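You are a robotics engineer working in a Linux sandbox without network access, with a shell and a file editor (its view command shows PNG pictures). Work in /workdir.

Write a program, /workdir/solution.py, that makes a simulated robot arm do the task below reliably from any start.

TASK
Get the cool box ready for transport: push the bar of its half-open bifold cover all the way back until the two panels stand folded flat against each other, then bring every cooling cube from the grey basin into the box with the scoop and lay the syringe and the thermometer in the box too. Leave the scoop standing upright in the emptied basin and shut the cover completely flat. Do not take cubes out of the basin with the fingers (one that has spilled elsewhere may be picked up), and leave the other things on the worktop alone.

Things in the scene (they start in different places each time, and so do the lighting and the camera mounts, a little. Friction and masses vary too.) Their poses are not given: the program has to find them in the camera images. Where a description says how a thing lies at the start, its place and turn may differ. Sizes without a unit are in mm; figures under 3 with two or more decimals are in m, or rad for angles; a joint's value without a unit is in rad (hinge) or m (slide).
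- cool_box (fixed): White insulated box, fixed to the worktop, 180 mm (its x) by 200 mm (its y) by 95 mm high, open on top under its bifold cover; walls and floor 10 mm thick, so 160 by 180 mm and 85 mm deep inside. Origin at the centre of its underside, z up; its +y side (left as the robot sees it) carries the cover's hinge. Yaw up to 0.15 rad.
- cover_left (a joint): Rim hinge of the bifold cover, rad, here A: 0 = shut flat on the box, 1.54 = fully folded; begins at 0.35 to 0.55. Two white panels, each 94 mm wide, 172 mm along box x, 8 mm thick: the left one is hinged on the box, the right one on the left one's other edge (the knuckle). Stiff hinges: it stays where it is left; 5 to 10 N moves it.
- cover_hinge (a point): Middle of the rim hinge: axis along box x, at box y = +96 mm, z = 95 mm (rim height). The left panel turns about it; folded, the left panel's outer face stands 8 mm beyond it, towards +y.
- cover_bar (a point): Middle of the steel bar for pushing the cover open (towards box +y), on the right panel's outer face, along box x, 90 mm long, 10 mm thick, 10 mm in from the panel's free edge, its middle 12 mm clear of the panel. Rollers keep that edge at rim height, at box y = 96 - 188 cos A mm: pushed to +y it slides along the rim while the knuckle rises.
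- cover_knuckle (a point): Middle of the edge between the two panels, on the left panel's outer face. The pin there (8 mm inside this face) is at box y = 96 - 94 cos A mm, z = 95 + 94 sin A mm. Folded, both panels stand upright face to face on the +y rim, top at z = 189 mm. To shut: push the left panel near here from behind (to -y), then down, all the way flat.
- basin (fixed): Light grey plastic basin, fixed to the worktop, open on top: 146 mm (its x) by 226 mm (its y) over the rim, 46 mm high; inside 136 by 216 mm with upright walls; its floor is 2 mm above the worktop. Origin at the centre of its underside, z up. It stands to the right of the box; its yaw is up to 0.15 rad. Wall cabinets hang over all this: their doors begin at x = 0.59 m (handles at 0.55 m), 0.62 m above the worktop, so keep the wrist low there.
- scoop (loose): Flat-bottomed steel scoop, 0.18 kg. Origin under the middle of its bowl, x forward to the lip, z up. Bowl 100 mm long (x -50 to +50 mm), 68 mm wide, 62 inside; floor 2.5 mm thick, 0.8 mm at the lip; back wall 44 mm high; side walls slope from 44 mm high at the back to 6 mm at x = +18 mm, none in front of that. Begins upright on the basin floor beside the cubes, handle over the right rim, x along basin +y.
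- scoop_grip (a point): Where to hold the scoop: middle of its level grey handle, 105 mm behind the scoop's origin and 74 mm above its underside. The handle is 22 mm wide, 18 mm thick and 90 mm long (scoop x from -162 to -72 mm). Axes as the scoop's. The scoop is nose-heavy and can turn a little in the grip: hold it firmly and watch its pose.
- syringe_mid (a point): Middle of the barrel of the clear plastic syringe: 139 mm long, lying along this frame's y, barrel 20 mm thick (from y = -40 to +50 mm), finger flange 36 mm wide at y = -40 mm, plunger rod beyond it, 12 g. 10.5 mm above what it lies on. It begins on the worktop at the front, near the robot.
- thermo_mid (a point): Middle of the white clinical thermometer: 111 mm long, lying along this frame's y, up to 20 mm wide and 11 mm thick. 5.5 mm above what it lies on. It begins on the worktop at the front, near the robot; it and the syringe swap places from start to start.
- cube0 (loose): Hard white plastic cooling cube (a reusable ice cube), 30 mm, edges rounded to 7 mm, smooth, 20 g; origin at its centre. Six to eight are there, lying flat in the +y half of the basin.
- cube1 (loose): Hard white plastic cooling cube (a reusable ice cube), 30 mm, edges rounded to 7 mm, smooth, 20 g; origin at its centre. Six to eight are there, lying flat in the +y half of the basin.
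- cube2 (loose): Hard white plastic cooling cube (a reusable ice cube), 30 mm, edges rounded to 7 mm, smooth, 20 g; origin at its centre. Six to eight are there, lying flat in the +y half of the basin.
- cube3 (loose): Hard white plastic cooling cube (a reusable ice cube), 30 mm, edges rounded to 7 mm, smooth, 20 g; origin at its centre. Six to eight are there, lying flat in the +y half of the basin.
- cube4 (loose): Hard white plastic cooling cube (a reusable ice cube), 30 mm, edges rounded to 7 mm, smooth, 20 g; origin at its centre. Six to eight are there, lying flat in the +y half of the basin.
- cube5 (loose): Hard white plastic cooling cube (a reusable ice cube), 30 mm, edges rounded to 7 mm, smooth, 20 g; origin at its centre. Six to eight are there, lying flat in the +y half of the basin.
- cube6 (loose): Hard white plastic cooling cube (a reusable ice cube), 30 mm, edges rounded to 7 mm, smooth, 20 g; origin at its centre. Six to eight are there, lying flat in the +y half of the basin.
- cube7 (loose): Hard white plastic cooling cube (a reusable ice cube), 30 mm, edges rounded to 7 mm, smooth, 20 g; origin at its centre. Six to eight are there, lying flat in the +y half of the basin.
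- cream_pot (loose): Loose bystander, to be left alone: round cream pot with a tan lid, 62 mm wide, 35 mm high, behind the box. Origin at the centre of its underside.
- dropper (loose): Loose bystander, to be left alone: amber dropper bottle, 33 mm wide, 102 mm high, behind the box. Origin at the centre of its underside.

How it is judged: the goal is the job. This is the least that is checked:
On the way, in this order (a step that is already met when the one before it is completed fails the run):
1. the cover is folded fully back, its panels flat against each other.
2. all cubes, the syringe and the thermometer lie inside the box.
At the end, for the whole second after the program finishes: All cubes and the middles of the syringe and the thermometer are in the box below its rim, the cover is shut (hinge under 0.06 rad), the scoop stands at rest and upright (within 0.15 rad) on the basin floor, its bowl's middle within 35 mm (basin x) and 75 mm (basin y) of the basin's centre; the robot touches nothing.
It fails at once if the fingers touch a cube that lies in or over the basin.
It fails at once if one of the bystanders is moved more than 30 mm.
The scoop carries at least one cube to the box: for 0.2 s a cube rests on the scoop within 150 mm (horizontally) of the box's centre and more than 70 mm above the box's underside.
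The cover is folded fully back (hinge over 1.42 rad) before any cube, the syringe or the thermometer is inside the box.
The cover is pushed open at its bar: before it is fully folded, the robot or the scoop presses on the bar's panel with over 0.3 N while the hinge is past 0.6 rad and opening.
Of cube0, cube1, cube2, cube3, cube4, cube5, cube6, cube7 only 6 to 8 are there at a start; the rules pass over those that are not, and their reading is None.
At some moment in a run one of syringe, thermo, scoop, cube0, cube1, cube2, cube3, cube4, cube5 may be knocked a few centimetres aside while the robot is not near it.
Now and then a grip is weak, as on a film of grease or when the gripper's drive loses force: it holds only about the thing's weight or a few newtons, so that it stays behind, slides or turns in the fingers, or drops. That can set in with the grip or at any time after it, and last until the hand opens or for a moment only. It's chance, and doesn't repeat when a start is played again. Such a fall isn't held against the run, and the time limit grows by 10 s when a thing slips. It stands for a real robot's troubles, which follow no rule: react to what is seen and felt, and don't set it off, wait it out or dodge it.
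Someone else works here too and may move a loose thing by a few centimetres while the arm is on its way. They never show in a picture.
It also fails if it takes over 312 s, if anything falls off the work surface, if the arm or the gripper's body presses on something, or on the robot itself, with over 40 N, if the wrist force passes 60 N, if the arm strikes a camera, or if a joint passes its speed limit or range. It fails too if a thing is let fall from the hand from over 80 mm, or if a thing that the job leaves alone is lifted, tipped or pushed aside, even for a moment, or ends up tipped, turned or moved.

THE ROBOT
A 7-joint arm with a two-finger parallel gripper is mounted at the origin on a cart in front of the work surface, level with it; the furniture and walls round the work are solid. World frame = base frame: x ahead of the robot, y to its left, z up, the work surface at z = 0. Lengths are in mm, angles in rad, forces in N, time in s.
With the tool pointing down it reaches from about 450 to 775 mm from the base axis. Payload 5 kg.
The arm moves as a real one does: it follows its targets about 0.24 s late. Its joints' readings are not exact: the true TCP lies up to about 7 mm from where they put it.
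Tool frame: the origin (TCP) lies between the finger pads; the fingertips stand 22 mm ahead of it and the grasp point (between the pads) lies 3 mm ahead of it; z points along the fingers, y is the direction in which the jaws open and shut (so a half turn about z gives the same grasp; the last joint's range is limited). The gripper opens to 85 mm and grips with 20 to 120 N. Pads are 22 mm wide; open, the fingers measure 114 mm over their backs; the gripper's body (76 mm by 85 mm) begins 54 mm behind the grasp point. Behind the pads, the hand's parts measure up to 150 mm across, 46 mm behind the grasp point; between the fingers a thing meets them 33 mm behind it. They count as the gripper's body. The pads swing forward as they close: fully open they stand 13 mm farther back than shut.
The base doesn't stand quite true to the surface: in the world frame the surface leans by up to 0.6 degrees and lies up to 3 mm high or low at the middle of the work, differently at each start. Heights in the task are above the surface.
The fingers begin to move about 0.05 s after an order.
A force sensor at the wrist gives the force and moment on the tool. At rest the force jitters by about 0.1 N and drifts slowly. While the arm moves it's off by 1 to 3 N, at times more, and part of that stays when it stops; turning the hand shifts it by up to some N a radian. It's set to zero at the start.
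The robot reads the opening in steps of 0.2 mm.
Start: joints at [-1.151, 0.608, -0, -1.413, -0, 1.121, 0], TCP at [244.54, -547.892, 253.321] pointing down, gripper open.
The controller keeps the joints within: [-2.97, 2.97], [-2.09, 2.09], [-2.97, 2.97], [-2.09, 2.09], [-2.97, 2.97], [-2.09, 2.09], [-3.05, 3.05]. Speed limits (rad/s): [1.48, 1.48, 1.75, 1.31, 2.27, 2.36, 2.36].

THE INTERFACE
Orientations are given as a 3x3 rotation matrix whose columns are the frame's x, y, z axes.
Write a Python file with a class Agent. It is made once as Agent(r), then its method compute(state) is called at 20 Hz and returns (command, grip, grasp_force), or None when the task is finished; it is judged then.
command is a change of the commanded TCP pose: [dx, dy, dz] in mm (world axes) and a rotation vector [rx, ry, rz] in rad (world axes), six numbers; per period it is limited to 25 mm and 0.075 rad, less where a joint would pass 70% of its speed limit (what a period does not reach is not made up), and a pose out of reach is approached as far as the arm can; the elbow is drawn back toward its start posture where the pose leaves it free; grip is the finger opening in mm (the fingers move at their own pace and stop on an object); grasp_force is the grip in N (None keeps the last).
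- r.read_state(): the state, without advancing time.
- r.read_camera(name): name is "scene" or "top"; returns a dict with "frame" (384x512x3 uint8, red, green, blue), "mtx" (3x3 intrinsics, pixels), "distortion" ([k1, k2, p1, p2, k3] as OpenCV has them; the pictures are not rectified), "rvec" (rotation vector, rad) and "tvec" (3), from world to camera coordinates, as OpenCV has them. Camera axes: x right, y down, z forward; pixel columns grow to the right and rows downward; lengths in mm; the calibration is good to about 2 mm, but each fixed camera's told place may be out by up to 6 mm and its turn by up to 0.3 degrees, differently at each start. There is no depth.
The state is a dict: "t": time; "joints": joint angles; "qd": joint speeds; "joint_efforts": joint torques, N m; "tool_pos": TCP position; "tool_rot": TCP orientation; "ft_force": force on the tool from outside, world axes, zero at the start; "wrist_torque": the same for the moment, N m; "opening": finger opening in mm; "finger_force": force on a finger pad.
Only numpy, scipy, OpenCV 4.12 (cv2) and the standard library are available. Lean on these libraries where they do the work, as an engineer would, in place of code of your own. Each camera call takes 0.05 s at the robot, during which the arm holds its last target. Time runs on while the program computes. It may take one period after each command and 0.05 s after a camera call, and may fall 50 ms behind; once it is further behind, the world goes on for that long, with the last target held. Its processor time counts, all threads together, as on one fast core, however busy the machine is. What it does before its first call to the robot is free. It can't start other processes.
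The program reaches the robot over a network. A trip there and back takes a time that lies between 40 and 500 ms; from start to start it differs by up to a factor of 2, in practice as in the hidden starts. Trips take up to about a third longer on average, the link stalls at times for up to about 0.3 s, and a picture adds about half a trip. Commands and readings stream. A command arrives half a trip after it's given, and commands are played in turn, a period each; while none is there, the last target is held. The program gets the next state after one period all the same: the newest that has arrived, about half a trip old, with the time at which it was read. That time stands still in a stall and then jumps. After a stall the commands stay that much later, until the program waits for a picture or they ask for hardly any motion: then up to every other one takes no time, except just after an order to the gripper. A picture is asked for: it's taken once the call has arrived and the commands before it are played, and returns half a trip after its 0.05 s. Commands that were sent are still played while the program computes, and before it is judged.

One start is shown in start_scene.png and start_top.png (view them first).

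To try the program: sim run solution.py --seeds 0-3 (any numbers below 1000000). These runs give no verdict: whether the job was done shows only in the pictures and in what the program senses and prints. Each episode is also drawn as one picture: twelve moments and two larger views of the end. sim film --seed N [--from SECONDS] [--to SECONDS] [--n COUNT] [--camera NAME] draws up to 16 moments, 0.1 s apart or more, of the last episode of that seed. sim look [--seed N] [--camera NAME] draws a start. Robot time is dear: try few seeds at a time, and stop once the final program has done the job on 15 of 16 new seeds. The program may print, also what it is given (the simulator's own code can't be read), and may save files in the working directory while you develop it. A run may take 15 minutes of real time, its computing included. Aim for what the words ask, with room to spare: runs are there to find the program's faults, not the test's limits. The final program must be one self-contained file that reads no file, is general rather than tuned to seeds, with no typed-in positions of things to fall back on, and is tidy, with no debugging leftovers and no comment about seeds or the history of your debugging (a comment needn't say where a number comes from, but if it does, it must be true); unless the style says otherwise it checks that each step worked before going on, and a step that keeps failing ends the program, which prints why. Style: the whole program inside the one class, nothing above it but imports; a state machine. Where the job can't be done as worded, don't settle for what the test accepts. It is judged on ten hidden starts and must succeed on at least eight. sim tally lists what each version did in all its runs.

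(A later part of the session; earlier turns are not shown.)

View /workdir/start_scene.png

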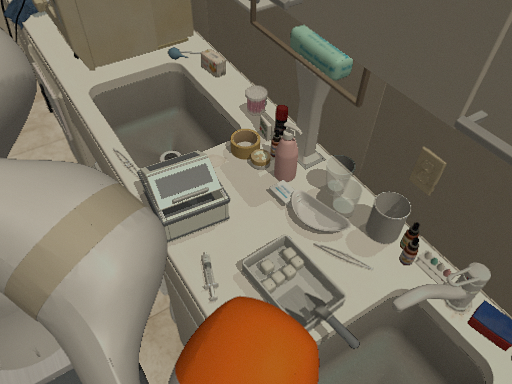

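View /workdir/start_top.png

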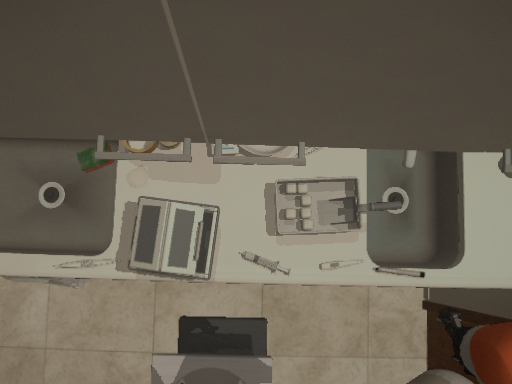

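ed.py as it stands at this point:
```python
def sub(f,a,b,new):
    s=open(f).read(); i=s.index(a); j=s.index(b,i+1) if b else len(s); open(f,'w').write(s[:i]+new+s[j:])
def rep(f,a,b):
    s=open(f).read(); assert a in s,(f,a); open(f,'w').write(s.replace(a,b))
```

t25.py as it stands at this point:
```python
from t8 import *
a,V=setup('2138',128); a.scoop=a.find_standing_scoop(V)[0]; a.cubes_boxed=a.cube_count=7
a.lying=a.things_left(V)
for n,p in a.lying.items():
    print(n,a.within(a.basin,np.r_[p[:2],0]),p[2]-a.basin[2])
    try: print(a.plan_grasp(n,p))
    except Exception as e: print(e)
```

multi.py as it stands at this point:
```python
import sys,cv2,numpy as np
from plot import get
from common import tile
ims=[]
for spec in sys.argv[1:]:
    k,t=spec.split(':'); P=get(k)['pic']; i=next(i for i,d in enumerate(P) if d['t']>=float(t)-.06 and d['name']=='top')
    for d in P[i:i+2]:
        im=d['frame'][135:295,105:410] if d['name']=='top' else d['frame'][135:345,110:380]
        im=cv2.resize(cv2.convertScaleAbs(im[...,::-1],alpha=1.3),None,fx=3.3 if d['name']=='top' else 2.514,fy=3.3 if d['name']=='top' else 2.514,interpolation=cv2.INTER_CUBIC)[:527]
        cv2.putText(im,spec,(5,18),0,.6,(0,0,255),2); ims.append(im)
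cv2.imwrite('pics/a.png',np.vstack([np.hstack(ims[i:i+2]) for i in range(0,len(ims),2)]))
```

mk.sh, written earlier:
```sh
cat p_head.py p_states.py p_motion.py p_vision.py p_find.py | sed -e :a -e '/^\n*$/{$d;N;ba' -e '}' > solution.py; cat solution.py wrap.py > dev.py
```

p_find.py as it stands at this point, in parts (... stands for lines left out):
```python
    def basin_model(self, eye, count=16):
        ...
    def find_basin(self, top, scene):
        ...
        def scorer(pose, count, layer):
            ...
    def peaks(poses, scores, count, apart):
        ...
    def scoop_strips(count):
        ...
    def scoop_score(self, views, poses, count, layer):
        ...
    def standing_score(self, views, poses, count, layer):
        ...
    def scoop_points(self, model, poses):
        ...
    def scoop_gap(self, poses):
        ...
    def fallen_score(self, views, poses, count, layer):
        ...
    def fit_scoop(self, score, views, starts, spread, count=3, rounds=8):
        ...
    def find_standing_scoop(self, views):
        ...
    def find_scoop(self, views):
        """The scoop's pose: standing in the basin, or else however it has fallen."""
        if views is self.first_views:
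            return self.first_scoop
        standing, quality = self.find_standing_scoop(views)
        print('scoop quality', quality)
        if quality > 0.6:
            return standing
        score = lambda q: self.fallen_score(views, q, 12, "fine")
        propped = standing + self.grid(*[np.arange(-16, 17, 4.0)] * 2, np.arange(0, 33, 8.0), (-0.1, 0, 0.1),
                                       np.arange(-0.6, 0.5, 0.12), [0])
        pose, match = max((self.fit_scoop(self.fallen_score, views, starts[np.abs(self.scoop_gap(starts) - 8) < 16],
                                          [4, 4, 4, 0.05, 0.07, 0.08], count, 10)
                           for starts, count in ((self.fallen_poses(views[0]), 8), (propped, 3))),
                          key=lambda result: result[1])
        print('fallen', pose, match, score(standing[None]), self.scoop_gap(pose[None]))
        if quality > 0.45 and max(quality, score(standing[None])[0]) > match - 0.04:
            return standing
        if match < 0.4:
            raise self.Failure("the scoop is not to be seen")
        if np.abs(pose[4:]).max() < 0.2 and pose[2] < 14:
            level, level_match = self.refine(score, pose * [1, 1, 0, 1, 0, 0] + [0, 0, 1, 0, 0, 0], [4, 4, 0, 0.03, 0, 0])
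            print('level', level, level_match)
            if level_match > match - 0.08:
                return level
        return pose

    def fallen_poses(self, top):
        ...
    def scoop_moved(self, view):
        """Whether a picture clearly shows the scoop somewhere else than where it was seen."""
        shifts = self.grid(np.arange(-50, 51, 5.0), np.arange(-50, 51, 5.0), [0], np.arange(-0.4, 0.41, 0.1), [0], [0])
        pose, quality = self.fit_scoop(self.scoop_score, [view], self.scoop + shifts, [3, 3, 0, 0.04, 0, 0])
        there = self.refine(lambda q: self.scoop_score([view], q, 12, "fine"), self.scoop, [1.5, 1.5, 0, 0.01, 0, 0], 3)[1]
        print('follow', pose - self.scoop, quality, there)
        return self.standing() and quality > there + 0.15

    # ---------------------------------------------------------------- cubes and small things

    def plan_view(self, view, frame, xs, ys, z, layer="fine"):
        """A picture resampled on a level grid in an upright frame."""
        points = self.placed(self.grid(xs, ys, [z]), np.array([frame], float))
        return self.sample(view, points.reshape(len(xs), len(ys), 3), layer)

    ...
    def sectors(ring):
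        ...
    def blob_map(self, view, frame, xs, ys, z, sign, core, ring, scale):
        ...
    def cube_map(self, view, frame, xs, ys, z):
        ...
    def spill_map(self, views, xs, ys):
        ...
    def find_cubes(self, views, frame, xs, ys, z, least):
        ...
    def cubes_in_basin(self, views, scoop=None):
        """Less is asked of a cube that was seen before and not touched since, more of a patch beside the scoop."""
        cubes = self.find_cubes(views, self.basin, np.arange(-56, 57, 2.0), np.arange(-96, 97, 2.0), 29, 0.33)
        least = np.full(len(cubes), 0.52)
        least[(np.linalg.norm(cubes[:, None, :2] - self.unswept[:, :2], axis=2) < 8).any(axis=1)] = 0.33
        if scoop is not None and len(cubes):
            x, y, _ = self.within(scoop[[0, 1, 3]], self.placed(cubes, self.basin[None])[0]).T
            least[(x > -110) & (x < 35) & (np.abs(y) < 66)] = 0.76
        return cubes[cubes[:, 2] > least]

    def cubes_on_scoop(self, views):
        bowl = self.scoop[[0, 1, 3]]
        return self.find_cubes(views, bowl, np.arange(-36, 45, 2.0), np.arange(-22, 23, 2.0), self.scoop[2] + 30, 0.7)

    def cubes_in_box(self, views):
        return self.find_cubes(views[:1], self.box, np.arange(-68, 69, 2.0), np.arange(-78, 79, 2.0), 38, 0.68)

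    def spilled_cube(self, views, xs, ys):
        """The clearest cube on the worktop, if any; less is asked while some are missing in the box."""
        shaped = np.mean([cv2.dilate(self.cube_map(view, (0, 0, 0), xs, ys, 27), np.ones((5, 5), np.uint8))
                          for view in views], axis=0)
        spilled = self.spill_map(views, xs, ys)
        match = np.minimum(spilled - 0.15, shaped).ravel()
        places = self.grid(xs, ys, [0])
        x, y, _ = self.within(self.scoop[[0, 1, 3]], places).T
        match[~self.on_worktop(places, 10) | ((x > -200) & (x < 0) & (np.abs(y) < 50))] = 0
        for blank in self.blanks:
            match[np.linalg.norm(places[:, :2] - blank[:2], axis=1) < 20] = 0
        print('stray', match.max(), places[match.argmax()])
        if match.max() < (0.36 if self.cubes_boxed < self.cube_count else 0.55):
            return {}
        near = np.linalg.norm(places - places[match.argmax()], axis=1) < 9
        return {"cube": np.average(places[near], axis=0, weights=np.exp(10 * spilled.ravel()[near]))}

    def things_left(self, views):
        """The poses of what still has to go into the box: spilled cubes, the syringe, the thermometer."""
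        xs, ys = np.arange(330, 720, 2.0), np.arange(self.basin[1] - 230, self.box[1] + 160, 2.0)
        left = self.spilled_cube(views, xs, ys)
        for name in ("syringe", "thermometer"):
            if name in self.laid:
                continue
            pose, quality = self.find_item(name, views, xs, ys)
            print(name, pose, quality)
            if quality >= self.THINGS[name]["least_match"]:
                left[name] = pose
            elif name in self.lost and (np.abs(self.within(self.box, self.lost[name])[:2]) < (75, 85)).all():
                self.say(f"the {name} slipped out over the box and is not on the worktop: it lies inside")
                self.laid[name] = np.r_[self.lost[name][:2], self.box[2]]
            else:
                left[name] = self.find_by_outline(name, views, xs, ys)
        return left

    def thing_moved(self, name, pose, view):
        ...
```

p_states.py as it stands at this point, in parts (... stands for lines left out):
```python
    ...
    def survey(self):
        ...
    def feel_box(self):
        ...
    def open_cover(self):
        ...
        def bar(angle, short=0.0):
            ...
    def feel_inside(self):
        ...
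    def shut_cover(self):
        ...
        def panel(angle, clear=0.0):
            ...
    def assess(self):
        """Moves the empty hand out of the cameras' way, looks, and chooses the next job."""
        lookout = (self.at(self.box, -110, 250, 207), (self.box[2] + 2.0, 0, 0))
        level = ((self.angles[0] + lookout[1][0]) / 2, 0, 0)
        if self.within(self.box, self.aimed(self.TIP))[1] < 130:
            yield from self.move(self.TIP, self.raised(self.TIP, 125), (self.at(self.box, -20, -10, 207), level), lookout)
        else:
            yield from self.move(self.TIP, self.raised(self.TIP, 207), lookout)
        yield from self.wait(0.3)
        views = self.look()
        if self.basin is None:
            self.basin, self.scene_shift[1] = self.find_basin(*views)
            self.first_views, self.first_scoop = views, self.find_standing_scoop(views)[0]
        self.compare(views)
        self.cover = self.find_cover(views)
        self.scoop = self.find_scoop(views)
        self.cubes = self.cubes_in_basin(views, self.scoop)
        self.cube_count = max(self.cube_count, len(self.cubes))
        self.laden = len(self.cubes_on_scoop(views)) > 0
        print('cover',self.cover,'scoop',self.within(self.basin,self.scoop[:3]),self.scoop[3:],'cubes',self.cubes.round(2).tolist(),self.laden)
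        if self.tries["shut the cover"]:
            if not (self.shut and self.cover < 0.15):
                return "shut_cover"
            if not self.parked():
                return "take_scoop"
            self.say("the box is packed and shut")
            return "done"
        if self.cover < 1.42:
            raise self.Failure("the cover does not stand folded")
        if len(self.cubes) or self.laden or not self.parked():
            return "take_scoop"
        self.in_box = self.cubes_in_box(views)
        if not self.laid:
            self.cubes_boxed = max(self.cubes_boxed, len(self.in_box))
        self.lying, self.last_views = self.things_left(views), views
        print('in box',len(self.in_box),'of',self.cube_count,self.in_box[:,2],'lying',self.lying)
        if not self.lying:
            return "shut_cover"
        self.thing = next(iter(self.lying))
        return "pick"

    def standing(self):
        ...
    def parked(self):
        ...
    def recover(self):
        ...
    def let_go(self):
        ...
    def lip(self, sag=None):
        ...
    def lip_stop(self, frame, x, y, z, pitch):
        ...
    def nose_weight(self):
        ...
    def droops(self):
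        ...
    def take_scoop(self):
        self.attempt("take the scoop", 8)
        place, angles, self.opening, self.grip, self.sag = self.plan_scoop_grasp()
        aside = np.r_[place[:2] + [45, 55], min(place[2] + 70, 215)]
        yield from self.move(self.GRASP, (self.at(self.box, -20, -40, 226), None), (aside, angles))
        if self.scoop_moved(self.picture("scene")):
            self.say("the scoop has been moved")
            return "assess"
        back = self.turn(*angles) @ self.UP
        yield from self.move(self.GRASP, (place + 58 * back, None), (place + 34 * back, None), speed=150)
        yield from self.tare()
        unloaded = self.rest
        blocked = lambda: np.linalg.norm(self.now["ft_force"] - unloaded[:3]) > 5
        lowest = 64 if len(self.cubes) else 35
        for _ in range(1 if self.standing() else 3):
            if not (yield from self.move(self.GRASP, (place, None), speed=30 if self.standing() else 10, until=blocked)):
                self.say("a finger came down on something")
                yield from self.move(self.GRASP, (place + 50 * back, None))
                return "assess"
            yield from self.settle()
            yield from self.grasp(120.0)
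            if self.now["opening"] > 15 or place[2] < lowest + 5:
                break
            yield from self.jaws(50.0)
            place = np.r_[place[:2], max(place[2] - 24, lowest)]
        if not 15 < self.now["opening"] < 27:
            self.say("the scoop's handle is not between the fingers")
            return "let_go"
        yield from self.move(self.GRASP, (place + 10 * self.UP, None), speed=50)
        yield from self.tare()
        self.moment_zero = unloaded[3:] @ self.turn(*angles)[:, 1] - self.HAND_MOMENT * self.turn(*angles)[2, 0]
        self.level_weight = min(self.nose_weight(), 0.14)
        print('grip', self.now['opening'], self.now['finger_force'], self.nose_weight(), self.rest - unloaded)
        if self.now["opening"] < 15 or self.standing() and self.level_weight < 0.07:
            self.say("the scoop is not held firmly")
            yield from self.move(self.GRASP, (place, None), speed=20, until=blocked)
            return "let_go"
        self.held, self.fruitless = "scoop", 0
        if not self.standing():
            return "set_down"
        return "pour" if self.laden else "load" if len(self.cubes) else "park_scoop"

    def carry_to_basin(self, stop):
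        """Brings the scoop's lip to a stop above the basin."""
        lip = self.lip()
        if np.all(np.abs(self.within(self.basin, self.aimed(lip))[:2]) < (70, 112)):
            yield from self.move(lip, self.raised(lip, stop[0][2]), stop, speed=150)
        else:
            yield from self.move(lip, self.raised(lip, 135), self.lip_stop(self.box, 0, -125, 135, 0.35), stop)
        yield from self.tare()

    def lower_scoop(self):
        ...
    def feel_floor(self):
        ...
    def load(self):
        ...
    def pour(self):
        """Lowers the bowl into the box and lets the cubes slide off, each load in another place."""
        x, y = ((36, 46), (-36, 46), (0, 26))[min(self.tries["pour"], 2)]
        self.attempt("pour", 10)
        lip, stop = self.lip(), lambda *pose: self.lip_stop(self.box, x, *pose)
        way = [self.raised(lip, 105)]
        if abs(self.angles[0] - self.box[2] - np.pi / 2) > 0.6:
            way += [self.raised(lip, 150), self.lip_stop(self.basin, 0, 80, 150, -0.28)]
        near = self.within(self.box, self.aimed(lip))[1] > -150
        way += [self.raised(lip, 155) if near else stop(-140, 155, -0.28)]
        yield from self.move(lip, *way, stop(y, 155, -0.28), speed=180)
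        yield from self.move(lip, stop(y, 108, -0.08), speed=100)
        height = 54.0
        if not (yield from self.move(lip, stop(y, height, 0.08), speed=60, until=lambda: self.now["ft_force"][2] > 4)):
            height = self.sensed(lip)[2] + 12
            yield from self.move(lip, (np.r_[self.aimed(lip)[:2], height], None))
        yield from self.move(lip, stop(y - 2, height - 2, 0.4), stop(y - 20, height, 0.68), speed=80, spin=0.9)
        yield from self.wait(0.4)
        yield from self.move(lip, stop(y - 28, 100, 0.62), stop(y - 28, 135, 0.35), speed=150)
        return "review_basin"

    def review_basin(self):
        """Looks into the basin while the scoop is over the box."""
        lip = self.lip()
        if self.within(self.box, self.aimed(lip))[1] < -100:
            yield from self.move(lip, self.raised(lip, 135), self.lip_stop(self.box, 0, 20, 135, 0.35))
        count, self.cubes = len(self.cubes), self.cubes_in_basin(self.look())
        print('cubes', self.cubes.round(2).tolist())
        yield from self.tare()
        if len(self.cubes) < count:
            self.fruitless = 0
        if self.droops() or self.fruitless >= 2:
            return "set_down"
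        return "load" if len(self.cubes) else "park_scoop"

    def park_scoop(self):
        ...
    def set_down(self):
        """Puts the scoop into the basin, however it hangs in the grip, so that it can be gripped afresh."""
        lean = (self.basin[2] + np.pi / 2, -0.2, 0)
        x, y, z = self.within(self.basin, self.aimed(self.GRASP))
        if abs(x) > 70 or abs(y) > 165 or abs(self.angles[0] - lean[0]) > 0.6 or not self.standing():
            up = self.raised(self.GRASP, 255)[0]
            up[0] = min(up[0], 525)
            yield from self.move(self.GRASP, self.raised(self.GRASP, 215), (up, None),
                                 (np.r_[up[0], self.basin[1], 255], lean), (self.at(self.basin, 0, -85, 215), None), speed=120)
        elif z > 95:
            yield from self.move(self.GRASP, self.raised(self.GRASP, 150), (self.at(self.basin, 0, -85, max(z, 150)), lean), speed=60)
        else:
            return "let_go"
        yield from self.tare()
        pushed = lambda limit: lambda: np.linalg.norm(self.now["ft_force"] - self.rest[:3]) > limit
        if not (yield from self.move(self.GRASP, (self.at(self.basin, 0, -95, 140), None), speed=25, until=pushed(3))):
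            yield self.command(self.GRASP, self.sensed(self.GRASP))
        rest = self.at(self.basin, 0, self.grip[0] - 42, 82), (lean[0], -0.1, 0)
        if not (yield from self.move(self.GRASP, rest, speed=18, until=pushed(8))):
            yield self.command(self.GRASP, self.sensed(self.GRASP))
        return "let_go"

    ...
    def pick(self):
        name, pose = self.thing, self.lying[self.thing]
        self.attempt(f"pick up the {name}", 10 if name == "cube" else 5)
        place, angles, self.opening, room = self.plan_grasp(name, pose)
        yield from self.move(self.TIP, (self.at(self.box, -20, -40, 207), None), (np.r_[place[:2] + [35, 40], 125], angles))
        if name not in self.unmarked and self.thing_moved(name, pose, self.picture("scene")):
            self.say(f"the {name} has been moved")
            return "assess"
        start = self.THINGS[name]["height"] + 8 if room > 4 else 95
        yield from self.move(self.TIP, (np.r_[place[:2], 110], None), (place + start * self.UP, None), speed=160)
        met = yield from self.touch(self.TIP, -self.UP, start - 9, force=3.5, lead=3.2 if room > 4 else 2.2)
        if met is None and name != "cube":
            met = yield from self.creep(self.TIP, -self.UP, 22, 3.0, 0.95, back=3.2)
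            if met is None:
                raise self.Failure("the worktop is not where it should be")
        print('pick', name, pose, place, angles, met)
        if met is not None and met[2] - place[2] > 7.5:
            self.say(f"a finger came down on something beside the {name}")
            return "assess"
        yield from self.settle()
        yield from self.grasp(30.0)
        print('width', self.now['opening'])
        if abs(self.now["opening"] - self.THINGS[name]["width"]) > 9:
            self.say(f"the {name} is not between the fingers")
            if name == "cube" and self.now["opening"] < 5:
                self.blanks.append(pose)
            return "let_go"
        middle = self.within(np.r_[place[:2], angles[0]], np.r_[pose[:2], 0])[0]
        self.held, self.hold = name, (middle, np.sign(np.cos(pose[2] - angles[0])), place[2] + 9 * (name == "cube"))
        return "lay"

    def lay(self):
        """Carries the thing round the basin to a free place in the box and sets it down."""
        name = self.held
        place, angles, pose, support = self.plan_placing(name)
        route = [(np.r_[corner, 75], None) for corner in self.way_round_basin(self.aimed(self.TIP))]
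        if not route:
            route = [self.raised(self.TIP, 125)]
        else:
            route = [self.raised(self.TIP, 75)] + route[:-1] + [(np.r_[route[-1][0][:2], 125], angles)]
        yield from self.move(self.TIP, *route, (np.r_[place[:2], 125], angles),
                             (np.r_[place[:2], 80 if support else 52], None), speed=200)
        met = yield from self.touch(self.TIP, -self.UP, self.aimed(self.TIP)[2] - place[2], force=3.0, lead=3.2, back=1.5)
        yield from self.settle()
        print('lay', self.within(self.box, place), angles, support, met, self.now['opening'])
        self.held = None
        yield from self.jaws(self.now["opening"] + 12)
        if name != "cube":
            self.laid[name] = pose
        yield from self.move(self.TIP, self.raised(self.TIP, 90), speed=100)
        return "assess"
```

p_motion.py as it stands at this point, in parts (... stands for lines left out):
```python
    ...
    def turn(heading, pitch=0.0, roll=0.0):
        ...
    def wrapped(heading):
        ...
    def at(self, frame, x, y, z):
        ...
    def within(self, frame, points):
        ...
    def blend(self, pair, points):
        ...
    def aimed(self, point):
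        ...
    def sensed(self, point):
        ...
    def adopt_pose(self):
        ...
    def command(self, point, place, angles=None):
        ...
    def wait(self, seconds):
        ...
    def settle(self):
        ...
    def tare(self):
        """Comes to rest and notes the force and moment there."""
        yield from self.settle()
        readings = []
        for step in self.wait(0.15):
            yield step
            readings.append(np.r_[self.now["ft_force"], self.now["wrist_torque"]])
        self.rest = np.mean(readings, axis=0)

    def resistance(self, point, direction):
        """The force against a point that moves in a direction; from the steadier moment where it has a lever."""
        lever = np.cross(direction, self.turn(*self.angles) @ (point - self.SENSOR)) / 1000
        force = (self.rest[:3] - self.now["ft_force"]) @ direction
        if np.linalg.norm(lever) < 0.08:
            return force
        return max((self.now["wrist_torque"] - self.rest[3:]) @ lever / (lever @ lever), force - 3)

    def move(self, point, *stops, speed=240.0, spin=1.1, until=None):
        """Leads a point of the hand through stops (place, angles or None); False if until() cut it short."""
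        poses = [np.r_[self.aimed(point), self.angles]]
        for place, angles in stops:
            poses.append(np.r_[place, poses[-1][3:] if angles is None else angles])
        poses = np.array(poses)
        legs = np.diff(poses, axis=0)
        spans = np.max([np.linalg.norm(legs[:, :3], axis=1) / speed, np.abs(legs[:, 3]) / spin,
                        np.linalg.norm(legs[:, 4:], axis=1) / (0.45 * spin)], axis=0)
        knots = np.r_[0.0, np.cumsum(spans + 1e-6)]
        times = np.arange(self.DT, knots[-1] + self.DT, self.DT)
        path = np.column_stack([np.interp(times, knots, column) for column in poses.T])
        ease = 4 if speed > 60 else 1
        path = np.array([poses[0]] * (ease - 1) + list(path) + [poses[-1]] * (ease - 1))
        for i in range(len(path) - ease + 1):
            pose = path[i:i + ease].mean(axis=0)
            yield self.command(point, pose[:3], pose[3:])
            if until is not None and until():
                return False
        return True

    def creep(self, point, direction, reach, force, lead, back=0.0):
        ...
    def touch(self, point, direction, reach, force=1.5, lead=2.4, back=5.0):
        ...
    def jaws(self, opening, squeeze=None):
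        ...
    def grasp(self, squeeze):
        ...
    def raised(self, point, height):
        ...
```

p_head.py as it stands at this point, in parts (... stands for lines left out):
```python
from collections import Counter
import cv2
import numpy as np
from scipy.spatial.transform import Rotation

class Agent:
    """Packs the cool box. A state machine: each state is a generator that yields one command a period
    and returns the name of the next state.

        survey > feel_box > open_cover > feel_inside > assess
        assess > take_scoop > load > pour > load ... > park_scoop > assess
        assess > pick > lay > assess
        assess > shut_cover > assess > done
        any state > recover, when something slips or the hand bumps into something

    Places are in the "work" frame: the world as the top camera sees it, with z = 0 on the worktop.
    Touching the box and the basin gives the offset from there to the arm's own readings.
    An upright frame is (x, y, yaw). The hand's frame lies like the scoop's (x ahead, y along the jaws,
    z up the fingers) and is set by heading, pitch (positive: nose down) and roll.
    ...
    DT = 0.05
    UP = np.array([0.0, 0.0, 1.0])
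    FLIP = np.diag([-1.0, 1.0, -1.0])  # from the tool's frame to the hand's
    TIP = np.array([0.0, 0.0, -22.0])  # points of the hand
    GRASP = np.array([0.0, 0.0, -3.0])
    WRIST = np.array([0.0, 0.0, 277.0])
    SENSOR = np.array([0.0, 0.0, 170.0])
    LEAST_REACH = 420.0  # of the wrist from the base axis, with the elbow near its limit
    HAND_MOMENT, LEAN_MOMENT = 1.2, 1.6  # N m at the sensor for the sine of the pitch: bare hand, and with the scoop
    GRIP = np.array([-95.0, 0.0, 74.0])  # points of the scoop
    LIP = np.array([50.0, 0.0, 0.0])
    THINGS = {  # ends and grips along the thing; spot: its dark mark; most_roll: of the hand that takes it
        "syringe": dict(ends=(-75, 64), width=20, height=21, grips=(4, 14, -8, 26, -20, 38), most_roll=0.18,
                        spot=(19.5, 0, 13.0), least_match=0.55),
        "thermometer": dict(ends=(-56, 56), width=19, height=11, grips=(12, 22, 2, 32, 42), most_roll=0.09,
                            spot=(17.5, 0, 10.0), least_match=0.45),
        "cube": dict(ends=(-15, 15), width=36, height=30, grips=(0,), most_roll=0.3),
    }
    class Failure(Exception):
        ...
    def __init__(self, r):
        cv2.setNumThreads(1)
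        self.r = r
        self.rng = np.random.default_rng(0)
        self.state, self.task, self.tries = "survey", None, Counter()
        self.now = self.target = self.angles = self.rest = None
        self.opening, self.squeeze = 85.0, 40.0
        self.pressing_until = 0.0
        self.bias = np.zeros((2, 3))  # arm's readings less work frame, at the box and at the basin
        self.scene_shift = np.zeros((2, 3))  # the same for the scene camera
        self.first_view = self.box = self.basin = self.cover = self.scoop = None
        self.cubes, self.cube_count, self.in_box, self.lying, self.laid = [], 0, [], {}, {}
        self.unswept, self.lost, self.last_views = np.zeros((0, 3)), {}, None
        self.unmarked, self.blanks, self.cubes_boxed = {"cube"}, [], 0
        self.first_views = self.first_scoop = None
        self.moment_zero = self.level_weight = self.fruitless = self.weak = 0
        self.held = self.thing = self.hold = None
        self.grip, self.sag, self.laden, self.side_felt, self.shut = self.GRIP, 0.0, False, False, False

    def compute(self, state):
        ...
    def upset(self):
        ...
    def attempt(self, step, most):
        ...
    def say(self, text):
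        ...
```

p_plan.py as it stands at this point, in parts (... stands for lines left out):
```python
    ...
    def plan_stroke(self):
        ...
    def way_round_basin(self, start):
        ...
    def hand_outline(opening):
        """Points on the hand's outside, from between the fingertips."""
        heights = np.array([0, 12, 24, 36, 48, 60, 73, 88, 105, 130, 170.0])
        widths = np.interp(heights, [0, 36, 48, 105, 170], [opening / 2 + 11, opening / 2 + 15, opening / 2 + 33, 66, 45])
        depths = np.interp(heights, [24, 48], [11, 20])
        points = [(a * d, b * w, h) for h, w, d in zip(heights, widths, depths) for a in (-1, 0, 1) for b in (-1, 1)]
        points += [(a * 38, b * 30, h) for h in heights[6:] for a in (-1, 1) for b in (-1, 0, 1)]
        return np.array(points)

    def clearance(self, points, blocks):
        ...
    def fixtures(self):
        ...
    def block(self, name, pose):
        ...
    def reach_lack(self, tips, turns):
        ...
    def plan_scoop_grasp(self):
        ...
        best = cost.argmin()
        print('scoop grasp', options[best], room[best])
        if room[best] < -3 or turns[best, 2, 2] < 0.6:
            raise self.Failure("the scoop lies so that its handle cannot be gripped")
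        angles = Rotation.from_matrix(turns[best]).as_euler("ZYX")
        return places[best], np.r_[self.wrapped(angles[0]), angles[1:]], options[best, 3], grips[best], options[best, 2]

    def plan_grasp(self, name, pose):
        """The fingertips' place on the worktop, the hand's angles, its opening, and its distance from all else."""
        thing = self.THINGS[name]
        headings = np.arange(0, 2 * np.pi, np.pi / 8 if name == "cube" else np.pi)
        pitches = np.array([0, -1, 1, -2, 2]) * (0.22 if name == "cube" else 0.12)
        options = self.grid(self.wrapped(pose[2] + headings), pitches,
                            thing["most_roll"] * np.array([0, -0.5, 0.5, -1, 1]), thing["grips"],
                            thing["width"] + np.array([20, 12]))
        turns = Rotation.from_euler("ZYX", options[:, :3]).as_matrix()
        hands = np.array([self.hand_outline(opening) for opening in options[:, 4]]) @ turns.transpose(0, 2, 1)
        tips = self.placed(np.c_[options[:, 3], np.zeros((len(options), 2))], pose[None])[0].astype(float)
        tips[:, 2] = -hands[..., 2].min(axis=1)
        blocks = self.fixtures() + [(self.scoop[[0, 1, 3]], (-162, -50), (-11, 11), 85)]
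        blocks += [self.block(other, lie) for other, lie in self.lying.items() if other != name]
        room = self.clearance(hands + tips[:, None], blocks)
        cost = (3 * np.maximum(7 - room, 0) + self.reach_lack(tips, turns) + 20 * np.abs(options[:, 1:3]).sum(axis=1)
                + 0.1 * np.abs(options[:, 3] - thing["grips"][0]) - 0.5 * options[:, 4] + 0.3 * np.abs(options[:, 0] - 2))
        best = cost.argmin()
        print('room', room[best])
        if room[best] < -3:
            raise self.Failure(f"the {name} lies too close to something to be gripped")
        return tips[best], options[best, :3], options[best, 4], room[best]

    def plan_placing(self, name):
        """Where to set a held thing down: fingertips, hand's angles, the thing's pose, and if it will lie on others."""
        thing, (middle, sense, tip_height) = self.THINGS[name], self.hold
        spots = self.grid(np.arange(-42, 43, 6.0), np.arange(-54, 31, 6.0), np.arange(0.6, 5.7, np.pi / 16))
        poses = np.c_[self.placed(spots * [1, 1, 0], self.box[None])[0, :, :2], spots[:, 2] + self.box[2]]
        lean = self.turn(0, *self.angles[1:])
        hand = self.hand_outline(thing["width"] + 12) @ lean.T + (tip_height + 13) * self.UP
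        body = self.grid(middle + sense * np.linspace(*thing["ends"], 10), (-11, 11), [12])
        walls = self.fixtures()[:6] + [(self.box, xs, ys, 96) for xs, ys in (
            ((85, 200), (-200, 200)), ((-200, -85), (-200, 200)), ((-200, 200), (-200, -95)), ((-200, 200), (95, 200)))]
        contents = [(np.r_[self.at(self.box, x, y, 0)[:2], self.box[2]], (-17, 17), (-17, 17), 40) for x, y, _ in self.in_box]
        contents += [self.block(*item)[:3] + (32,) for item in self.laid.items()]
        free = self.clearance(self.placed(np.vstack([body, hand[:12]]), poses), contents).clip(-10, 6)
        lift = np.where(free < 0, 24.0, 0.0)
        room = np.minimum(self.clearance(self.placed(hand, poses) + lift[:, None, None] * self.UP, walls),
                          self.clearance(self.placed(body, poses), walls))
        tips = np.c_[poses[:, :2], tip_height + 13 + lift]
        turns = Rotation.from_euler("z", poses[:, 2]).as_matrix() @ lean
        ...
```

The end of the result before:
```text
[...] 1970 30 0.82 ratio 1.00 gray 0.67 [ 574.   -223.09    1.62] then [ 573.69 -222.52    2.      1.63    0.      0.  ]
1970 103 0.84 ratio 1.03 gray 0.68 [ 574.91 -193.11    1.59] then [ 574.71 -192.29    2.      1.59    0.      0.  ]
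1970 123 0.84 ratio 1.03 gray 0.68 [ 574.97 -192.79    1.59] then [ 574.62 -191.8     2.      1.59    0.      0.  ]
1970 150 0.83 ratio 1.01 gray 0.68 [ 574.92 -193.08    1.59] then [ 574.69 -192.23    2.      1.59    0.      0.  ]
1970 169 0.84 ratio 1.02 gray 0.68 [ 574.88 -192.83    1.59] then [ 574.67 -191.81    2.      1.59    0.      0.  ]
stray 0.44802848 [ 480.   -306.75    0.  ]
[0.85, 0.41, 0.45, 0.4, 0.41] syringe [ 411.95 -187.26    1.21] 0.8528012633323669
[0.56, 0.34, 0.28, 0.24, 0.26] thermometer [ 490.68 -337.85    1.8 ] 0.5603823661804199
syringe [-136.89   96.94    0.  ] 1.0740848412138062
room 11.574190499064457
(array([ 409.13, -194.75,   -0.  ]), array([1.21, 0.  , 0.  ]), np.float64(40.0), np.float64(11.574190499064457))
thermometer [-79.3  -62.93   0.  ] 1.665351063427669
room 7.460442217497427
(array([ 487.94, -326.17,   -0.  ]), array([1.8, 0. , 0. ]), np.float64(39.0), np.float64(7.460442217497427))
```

```bash
cd /workdir && export OMP_NUM_THREADS=1; cat > e31.py <<'E'
from ed import *
# scoop finding
sub('p_find.py','''        if views is self.first_views:
            return self.first_scoop
''','''        score = lambda q: self.fallen_score(views, q, 12, "fine")''','''        if views is self.first_views:
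            return self.first_scoop
        standing, quality = self.find_standing_scoop(views)
        likeness = quality / self.first_quality
        print('scoop quality', quality, likeness)
        if likeness > (0.62 if self.put_away else 0.88):
            return standing
''')
rep('p_find.py','''        if quality > 0.45 and max(quality, score(standing[None])[0]) > match - 0.04:
''','''        rival = max(self.scoop_score(views, standing[None], 12, "fine")[0], score(standing[None])[0])
        if likeness > 0.62 and rival > match - 0.04:
''')
sub('p_find.py','''        pose, quality = self.fit_scoop(self.scoop_score, [view], self.scoop + shifts''','''    # ---------------------------------------------------------------- cubes and small''','''        quality = self.fit_scoop(self.standing_score, [view], self.scoop + shifts, [3, 3, 0, 0.04, 0, 0], 2, 6)[1]
        score = lambda q: self.standing_score([view], q, 12, "fine")
        there = self.refine(score, self.scoop, [1.5, 1.5, 0, 0.01, 0, 0], 3)[1]
        print('follow', quality, there)
        return self.standing() and quality > there + 0.15

''')
rep('p_find.py','''            least[(x > -110) & (x < 35) & (np.abs(y) < 66)] = 0.76
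''','''            least[(x > -110) & (x < 35) & (np.abs(y) < 66)] = 0.86 if self.put_away else 0.76
            least[(x > -110) & (x < -50) & (np.abs(y) < 16)] = np.inf  # the scoop's bright neck
''')
rep('p_find.py','''    def spilled_cube(self, views, xs, ys):
        """The clearest cube on the worktop, if any; less is asked while some are missing in the box."""''','''    def spilled_cube(self, views, xs, ys, things):
        """The clearest cube on the worktop away from other things, if any; less is asked while some are missing."""''')
rep('p_find.py','''        for blank in self.blanks:
''','''        match[self.clearance(places[:, None], [self.block(*thing) for thing in things.items()]) < 12] = 0
        for blank in self.blanks:
''')
rep('p_find.py','''        left = self.spilled_cube(views, xs, ys)
''','''        left = {}
''')
rep('p_find.py','''        return left
''','''        return {**self.spilled_cube(views, xs, ys, left), **left}
''')
rep('p_states.py','''            self.first_views, self.first_scoop = views, self.find_standing_scoop(views)[0]
''','''            self.first_views, (self.first_scoop, self.first_quality) = views, self.find_standing_scoop(views)
''')
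rep('p_states.py','''        if len(self.cubes) or self.laden or not self.parked():''','''        if len(self.cubes) or self.laden or not (self.put_away and self.parked()):''')
rep('p_states.py','''        self.held, self.fruitless = "scoop", 0
''','''        self.held, self.fruitless, self.put_away = "scoop", 0, False
''')
rep('p_states.py','''"load" if len(self.cubes) else "park_scoop"

    def carry''','''"load" if len(self.cubes) else "review_basin"

    def carry''')
rep('p_states.py','''            yield from self.settle()
        return "let_go"

    def set_down''','''            yield from self.settle()
            self.put_away = True
        return "let_go"

    def set_down''')
rep('p_head.py','''        self.first_views = self.first_scoop = None
''','''        self.first_views = self.first_scoop = self.first_quality = None
        self.put_away = False
''')
# turning the scoop round
rep('p_states.py','''    def carry_to_basin(self, stop):
        """Brings the scoop's lip to a stop above the basin."""
        lip = self.lip()
        if np.all(''','''    def swing_to(self, heading, pitch):
        """If the scoop points far from a heading, turns it there about the hand, well short of the cabinets."""
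        if abs(self.angles[0] - heading) < 0.8:
            return False
        pivot = np.r_[self.CABINETS - 40, self.basin[1], 215]
        yield from self.move(self.lip(), self.raised(self.lip(), 135), speed=150)
        yield from self.move(self.GRASP, *((pivot, (angle, pitch - self.sag, 0)) for angle in (self.angles[0], heading)))
        return True

    def carry_to_basin(self, stop):
        """Brings the scoop's lip to a stop above the basin."""
        lip = self.lip()
        if (yield from self.swing_to(stop[1][0], 0.0)):
            yield from self.move(lip, (np.r_[stop[0][:2], 135], None), stop, speed=150)
        elif np.all(''')
sub('p_states.py','''        way = [self.raised(lip, 105)]
''','''        yield from self.move(lip, stop(y, 108, -0.08), speed=100)''','''        yield from self.swing_to(self.box[2] + np.pi / 2, -0.28)
        near = self.within(self.box, self.aimed(lip))[1] > -150
        yield from self.move(lip, self.raised(lip, 105), self.raised(lip, 155) if near else stop(-140, 155, -0.28),
                             stop(y, 155, -0.28), speed=180)
''')
rep('p_states.py','''        if self.within(self.box, self.aimed(lip))[1] < -100:
''','''        if (yield from self.swing_to(self.box[2] + np.pi / 2, 0.0)) or self.within(self.box, self.aimed(lip))[1] < -100:
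''')
rep('p_states.py','up[0] = min(up[0], 525)','up[0] = min(up[0], self.CABINETS - 25)')
rep('p_head.py','''    LEAST_REACH =''','''    SHOULDER, UPPER_ARM, FOREARM = np.array([0.0, 0.0, 360.0]), 420.0, 400.0
    ELBOW_SPEED = 0.75  # the controller cuts commands that ask for more than 0.92 rad/s
    CABINETS = 550.0  # x of their handles
    LEAST_REACH =''')
# pacing
rep('p_motion.py','''        times = np.arange(self.DT, knots[-1] + self.DT, self.DT)
        path = np.column_stack([np.interp(times, knots, column) for column in poses.T])
''','''        path = self.each_period(poses, knots)
        spans = np.maximum(np.abs(np.diff(self.elbow(point, path))) / self.ELBOW_SPEED, self.DT)
        path = self.each_period(path, np.r_[0.0, np.cumsum(spans)])[1:]
''')
rep('p_motion.py','''    def move(self, point,''','''    def elbow(self, point, poses):
        """The elbow's bend for each pose (place, angles) of a point of the hand."""
        wrists = poses[:, :3] + Rotation.from_euler("ZYX", poses[:, 3:]).apply(self.WRIST - point)
        excess = ((wrists - self.SHOULDER) ** 2).sum(axis=1) - self.UPPER_ARM ** 2 - self.FOREARM ** 2
        return np.arccos(np.clip(excess / (2 * self.UPPER_ARM * self.FOREARM), -1, 1))

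    def each_period(self, poses, times):
        """Poses given at some times, interpolated for each period from the first to the last."""
        ticks = self.DT * np.arange(np.ceil(times[-1] / self.DT - 1e-6) + 1)
        return np.column_stack([np.interp(ticks, times, column) for column in poses.T])

    def move(self, point,''')
# grasp planning and dragging
rep('p_plan.py','''        """Points on the hand's outside, from between the fingertips."""''','''        """Points on the hand's outside and across the gap of its jaws, from between the fingertips."""''')
rep('p_plan.py','''        return np.array(points)
''','''        points += [(a * 11, b * widths[0], 0) for a in (-1, 0, 1) for b in np.linspace(-1, 1, 13)[1:-1]]
        return np.array(points)
''')
sub('p_plan.py','''    def plan_grasp(self, name, pose):''','''        thing = self.THINGS[name]
        headings''','''    def obstacles(self, name):
        """All that stands round a thing on the worktop, as blocks."""
        others = [self.block(other, pose) for other, pose in self.lying.items() if other != name]
        return self.fixtures() + [(self.scoop[[0, 1, 3]], (-162, -50), (-11, 11), 85)] + others

    def tight_height(self, name, tips, angles, opening):
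        """From how far above its place the hand has to feel its way down past the obstacles."""
        lifts = np.arange(0, 100, 5.0)
        hands = self.hand_outline(opening) @ self.turn(*angles).T + tips + lifts[:, None, None] * self.UP
        return lifts[self.clearance(hands, self.obstacles(name)) < 4].max(initial=-5) + 5

    def plan_grasp(self, name, pose):
        """The fingertips' place on the worktop, the hand's angles, its opening, and its distance from all else."""
''')
sub('p_plan.py','''        blocks = self.fixtures() + [(self.scoop[[0, 1, 3]], (-162, -50), (-11, 11), 85)]
        blocks +=''','''        cost = (3 * np.maximum(7 - room, 0) + self.reach_lack(tips, turns) + 20''','''        room = self.clearance(hands + tips[:, None], self.obstacles(name))
''')
rep('p_plan.py','''        if room[best] < -3:
            raise self.Failure(f"the {name} lies too close to something to be gripped")
        return tips[best], options[best, :3], options[best, 4], room[best]
''','''        return tips[best], options[best, :3], options[best, 4], room[best]

    def plan_drag(self, name, pose):
        """Where the shut fingertips press on a thing that has no room round it, the hand's angles, and the shift."""
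        thing, obstacles, tilts = self.THINGS[name], self.obstacles(name), (0, -0.12, 0.12, -0.3, 0.3)
        options = self.grid(self.wrapped(pose[2] + np.arange(4) * np.pi / 2), tilts, tilts, (0, 9), (0, -4, 4, -8, 8))
        turns = Rotation.from_euler("ZYX", options[:, :3]).as_matrix()
        tips = self.placed(np.c_[options[:, 3:], np.full(len(options), thing["height"])], pose[None])[0].astype(float)
        room = self.clearance(self.hand_outline(0) @ turns.transpose(0, 2, 1) + tips[:, None], obstacles)
        best = (3 * np.maximum(7 - room, 0) + self.reach_lack(tips, turns) + 20 * np.abs(options[:, 1:3]).sum(axis=1)
                + 0.3 * np.abs(options[:, 4]) + 0.3 * np.abs(options[:, 0] - 2)).argmin()
        if room[best] < 0:
            raise self.Failure(f"the {name} lies where the fingers cannot reach it")
        shifts = 30 * np.array([self.turn(heading)[:, 0] for heading in np.arange(16) * np.pi / 8])
        body = self.placed(self.grid(np.linspace(*thing["ends"], 8), (-10, 10), [0]), pose[None])
        freed = sum(self.clearance(body + share * shifts[:, None], obstacles).clip(max=25) for share in (0.3, 1))
        freed -= self.reach_lack(tips[best] + shifts, np.tile(turns[best], (len(shifts), 1, 1)))
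        print('drag', options[best], room[best], shifts[freed.argmax()])
        return tips[best], options[best, :3], shifts[freed.argmax()]
''')
rep('p_states.py','''        self.attempt(f"pick up the {name}", 10 if name == "cube" else 5)
        place, angles, self.opening, room = self.plan_grasp(name, pose)
''','''        place, angles, self.opening, room = self.plan_grasp(name, pose)
        if room < 2:
            return "drag"
        self.attempt(f"pick up the {name}", 10 if name == "cube" else 5)
''')
rep('p_states.py','''        start = self.THINGS[name]["height"] + 8 if room > 4 else 95
''','''        start = max(self.THINGS[name]["height"] + 8, self.tight_height(name, place, angles, self.opening))
''')
rep('p_states.py','''    def lay(self):''','''    def drag(self):
        """Presses the shut fingertips on a thing that lies against something, and pulls it clear."""
        name, pose = self.thing, self.lying[self.thing]
        self.attempt(f"drag the {name} clear", 3)
        place, angles, shift = self.plan_drag(name, pose)
        self.opening, start = 0.0, max(10, self.tight_height(name, place, angles, 0))
        yield from self.move(self.TIP, (self.at(self.box, -20, -40, 207), None), (np.r_[place[:2], 130], angles))
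        yield from self.move(self.TIP, (place + start * self.UP, None), speed=160)
        met = yield from self.touch(self.TIP, -self.UP, start + 7, force=3, lead=1.4, back=0.0)
        print('drag met', met, place)
        if met is None or met[2] - place[2] > 7:
            self.say(f"the {name} is not under the fingertips")
            if name == "cube" and met is None:
                self.blanks.append(pose)
            return "assess"
        read = 0.0
        for share in np.r_[np.zeros(20), np.linspace(0, 1, 45), np.ones(8)]:
            if self.now["t"] > read:
                read = self.now["t"]
                met[2] += 0.002 * (self.now["ft_force"][2] - self.rest[2] - 8)
            yield self.command(self.TIP, met + share * shift)
        return "assess"

    def lay(self):''')
rep('p_head.py','''        assess > pick > lay > assess
''','''        assess > pick > lay > assess, or pick > drag > assess for a thing that lies against a wall
''')
E
python3 e31.py; sh mk.sh; sed -i 's/a.first_scoop=P\[4\]\[.scoop.\];/a.first_scoop,a.first_quality=a.find_standing_scoop(a.first_views);/' t8.py; cat >> t25.py <<'E'
t0=time.time(); r=a.plan_drag('thermometer',a.lying['thermometer']); print(r,a.tight_height('thermometer',r[0],r[1],0),time.time()-t0)
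for k,t in (('2141',101),('2145',133),('1539',106),('1540',114),('1541',116)):
    a,V=setup(k,t); a.put_away=True; a.scoop=a.find_scoop(V); a.cubes_boxed=a.cube_count=7; print(a.cubes_in_basin(V,a.scoop))
    a.lying=a.things_left(V)
    for n,p in a.lying.items(): t0=time.time(); print(a.plan_grasp(n,p),time.time()-t0)
for k in '2141 2145 2138 2136 1539 1540'.split():
    P=get(k)['pic']; a=agent(); d=P[4]; a.box,a.basin,a.scene_shift=d['box'],d['basin'],d['shift']
    a.scoop=a.find_standing_scoop([view(a,P[2],'top'),view(a,P[3],'scene')])[0]; v=view(a,P[4],'scene'); s=a.scoop.copy()
    for sh in ([0,0],[10,0],[0,15],[0,25]): a.scoop=s+[*sh,0,0,0,0]; print(k,sh,a.scoop_moved(v))
E
python3 t25.py; python3 multi.py 2141:153 2141:30
```

View /workdir/pics/a.png

```text
[0.85, 0.41, 0.46, 0.4, 0.41] syringe [ 411.89 -187.42    1.21] 0.8525688052177429
[0.56, 0.34, 0.28, 0.24, 0.27] thermometer [ 490.61 -337.84    1.8 ] 0.5606426000595093
stray 0.07401766 [ 638.   -216.75    0.  ]
syringe [-136.97   96.79    0.  ] 1.074581489167785
room 11.647202368510037
(array([ 409.07, -194.91,   -0.  ]), array([1.21, 0.  , 0.  ]), np.float64(40.0), np.float64(11.647202368510037))
thermometer [-79.37 -62.91   0.  ] 1.6617809256594263
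room -0.9938824421495553
(array([ 481.16, -296.92,   -0.  ]), array([1.8, 0. , 0. ]), np.float64(39.0), np.float64(-0.9938824421495553))
drag [ 1.8   0.   -0.12  9.    8.  ] 3.202872032735442 [-30.   0.   0.]
(array([ 480.79, -330.87,   11.  ]), array([ 1.8 ,  0.  , -0.12]), array([-30.,   0.,   0.])) 40.0 0.1844496726989746
scoop quality 1.1355035305023193 1.010217464206528
[]
[0.83, 0.46, 0.47, 0.46, 0.42] syringe [ 388.77 -298.66    1.9 ] 0.8290862441062927
[0.6, 0.34, 0.33, 0.26, 0.28] thermometer [ 400.4  -153.69    1.56] 0.5987269878387451
stray 0.33486235 [350.    52.62   0.  ]
room 9.35552931720865
(array([ 387.49, -294.87,    2.79]), array([ 1.9 ,  0.  , -0.09]), np.float64(40.0), np.float64(9.35552931720865)) 0.09870362281799316
room 5.5423016580347735
(array([ 400.5 , -141.69,    5.28]), array([ 1.56, -0.24, -0.09]), np.float64(39.0), np.float64(5.5423016580347735)) 0.08626914024353027
scoop quality 0.9384087324142456 1.0267163386028575
[]
[0.71, 0.48, 0.34, 0.41, 0.29] syringe [ 473.36 -310.17    1.55] 0.709929883480072
[0.7, 0.3, 0.33, 0.31, 0.38] thermometer [ 409.15 -166.38    1.75] 0.6994217038154602
stray 0.19926646 [366.   200.41   0.  ]
room 6.9095061396647
(array([ 473.44, -306.17,    2.79]), array([ 1.55,  0.  , -0.09]), np.float64(40.0), np.float64(6.9095061396647)) 0.10738778114318848
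room 35.707909443311266
(array([ 406.99, -154.58,   -0.  ]), array([1.75, 0.  , 0.  ]), np.float64(39.0), np.float64(35.707909443311266)) 0.09376168251037598
scoop quality 0.855918288230896 1.0333152334333024
[]
[0.86, 0.44, 0.46, 0.44, 0.36] syringe [408.34 -84.75   1.78] 0.8568241596221924
[0.69, 0.4, 0.38, 0.34, 0.33] thermometer [ 391.1  -265.7     1.54] 0.694041907787323
stray 0.0 [364.   -19.53   0.  ]
room 24.214756015425422
(array([407.5 , -80.84,   2.79]), array([1.78, 0.  , 0.09]), np.float64(40.0), np.float64(24.214756015425422)) 0.11346578598022461
room 46.20802726955388
(array([ 391.5, -253.7,   -0. ]), array([1.54, 0.  , 0.  ]), np.float64(39.0), np.float64(46.20802726955388)) 0.09381484985351562
scoop quality 1.2085950374603271 1.045089396297316
[]
[0.85, 0.46, 0.5, 0.31, 0.42] syringe [ 371.55 -283.33    1.45] 0.8500738143920898
[0.62, 0.36, 0.34, 0.41, 0.24] thermometer [415.81 -99.44   1.78] 0.6239849328994751
stray 0.14147453 [360.   208.67   0.  ]
room 71.60864751179798
(array([ 372.01, -279.36,   -0.  ]), array([1.45, 0.  , 0.  ]), np.float64(40.0), np.float64(71.60864751179798)) 0.10809087753295898
room 18.585215589268742
(array([413.33, -87.7 ,   1.37]), array([1.78, 0.  , 0.04]), np.float64(39.0), np.float64(18.585215589268742)) 0.08888125419616699
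scoop quality 1.145263671875 1.0373508894909673
[]
[0.46, 0.39, 0.42, 0.44, 0.41] syringe [ 606.6  -366.85    4.12] 0.4588961601257324
outline [433.66 201.19   4.59] 0.5608980655670166
[0.7, 0.4, 0.4, 0.35, 0.39] thermometer [430.34 -78.79   1.71] 0.7015800476074219
stray 0.11774078 [402.  194.4   0. ]
room -5.346382155405593
(array([429.1 , 163.47,  -0.  ]), array([1.45, 0.  , 0.  ]), np.float64(40.0), np.float64(-5.346382155405593)) 0.11001944541931152
room 18.461599872617
(array([428.62, -66.92,  -0.  ]), array([1.71, 0.  , 0.  ]), np.float64(39.0), np.float64(18.461599872617)) 0.08790969848632812
follow 0.7536784410476685 0.7533663511276245
2141 [0, 0] False
follow 0.7535624504089355 0.6521596312522888
2141 [10, 0] False
follow 0.7538642883300781 0.7204204797744751
2141 [0, 15] False
follow 0.7537419199943542 0.590646505355835
2141 [0, 25] True
follow 0.8733543157577515 0.8724353909492493
2145 [0, 0] False
follow 0.8730833530426025 0.868194043636322
2145 [10, 0] False
follow 0.8737863302230835 0.7097000479698181
2145 [0, 15] True
follow 0.8737409114837646 0.5005496740341187
2145 [0, 25] True
follow 0.9748724699020386 0.9754303693771362
2138 [0, 0] False
follow 0.9747461080551147 0.9673572778701782
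2138 [10, 0] False
follow 0.9751524925231934 0.7385215163230896
2138 [0, 15] True
follow 0.9749181270599365 0.5672118067741394
2138 [0, 25] True
follow 0.7197265625 0.7193566560745239
2136 [0, 0] False
follow 0.7188716530799866 0.40216487646102905
2136 [10, 0] True
follow 0.7186359167098999 0.4418675899505615
2136 [0, 15] True
follow 0.7186039686203003 0.44694697856903076
2136 [0, 25] True
follow 0.7349724173545837 0.7364463806152344
1539 [0, 0] False
follow 0.7348812222480774 0.7252492308616638
1539 [10, 0] False
follow 0.7350525856018066 0.6159510612487793
1539 [0, 15] False
follow 0.735361635684967 0.46459904313087463
1539 [0, 25] True
follow 0.8950455188751221 0.8947063088417053
1540 [0, 0] False
follow 0.8949129581451416 0.8896506428718567
1540 [10, 0] False
follow 0.895330548286438 0.6444705724716187
1540 [0, 15] True
follow 0.8951849937438965 0.4670006036758423
1540 [0, 25] True
```

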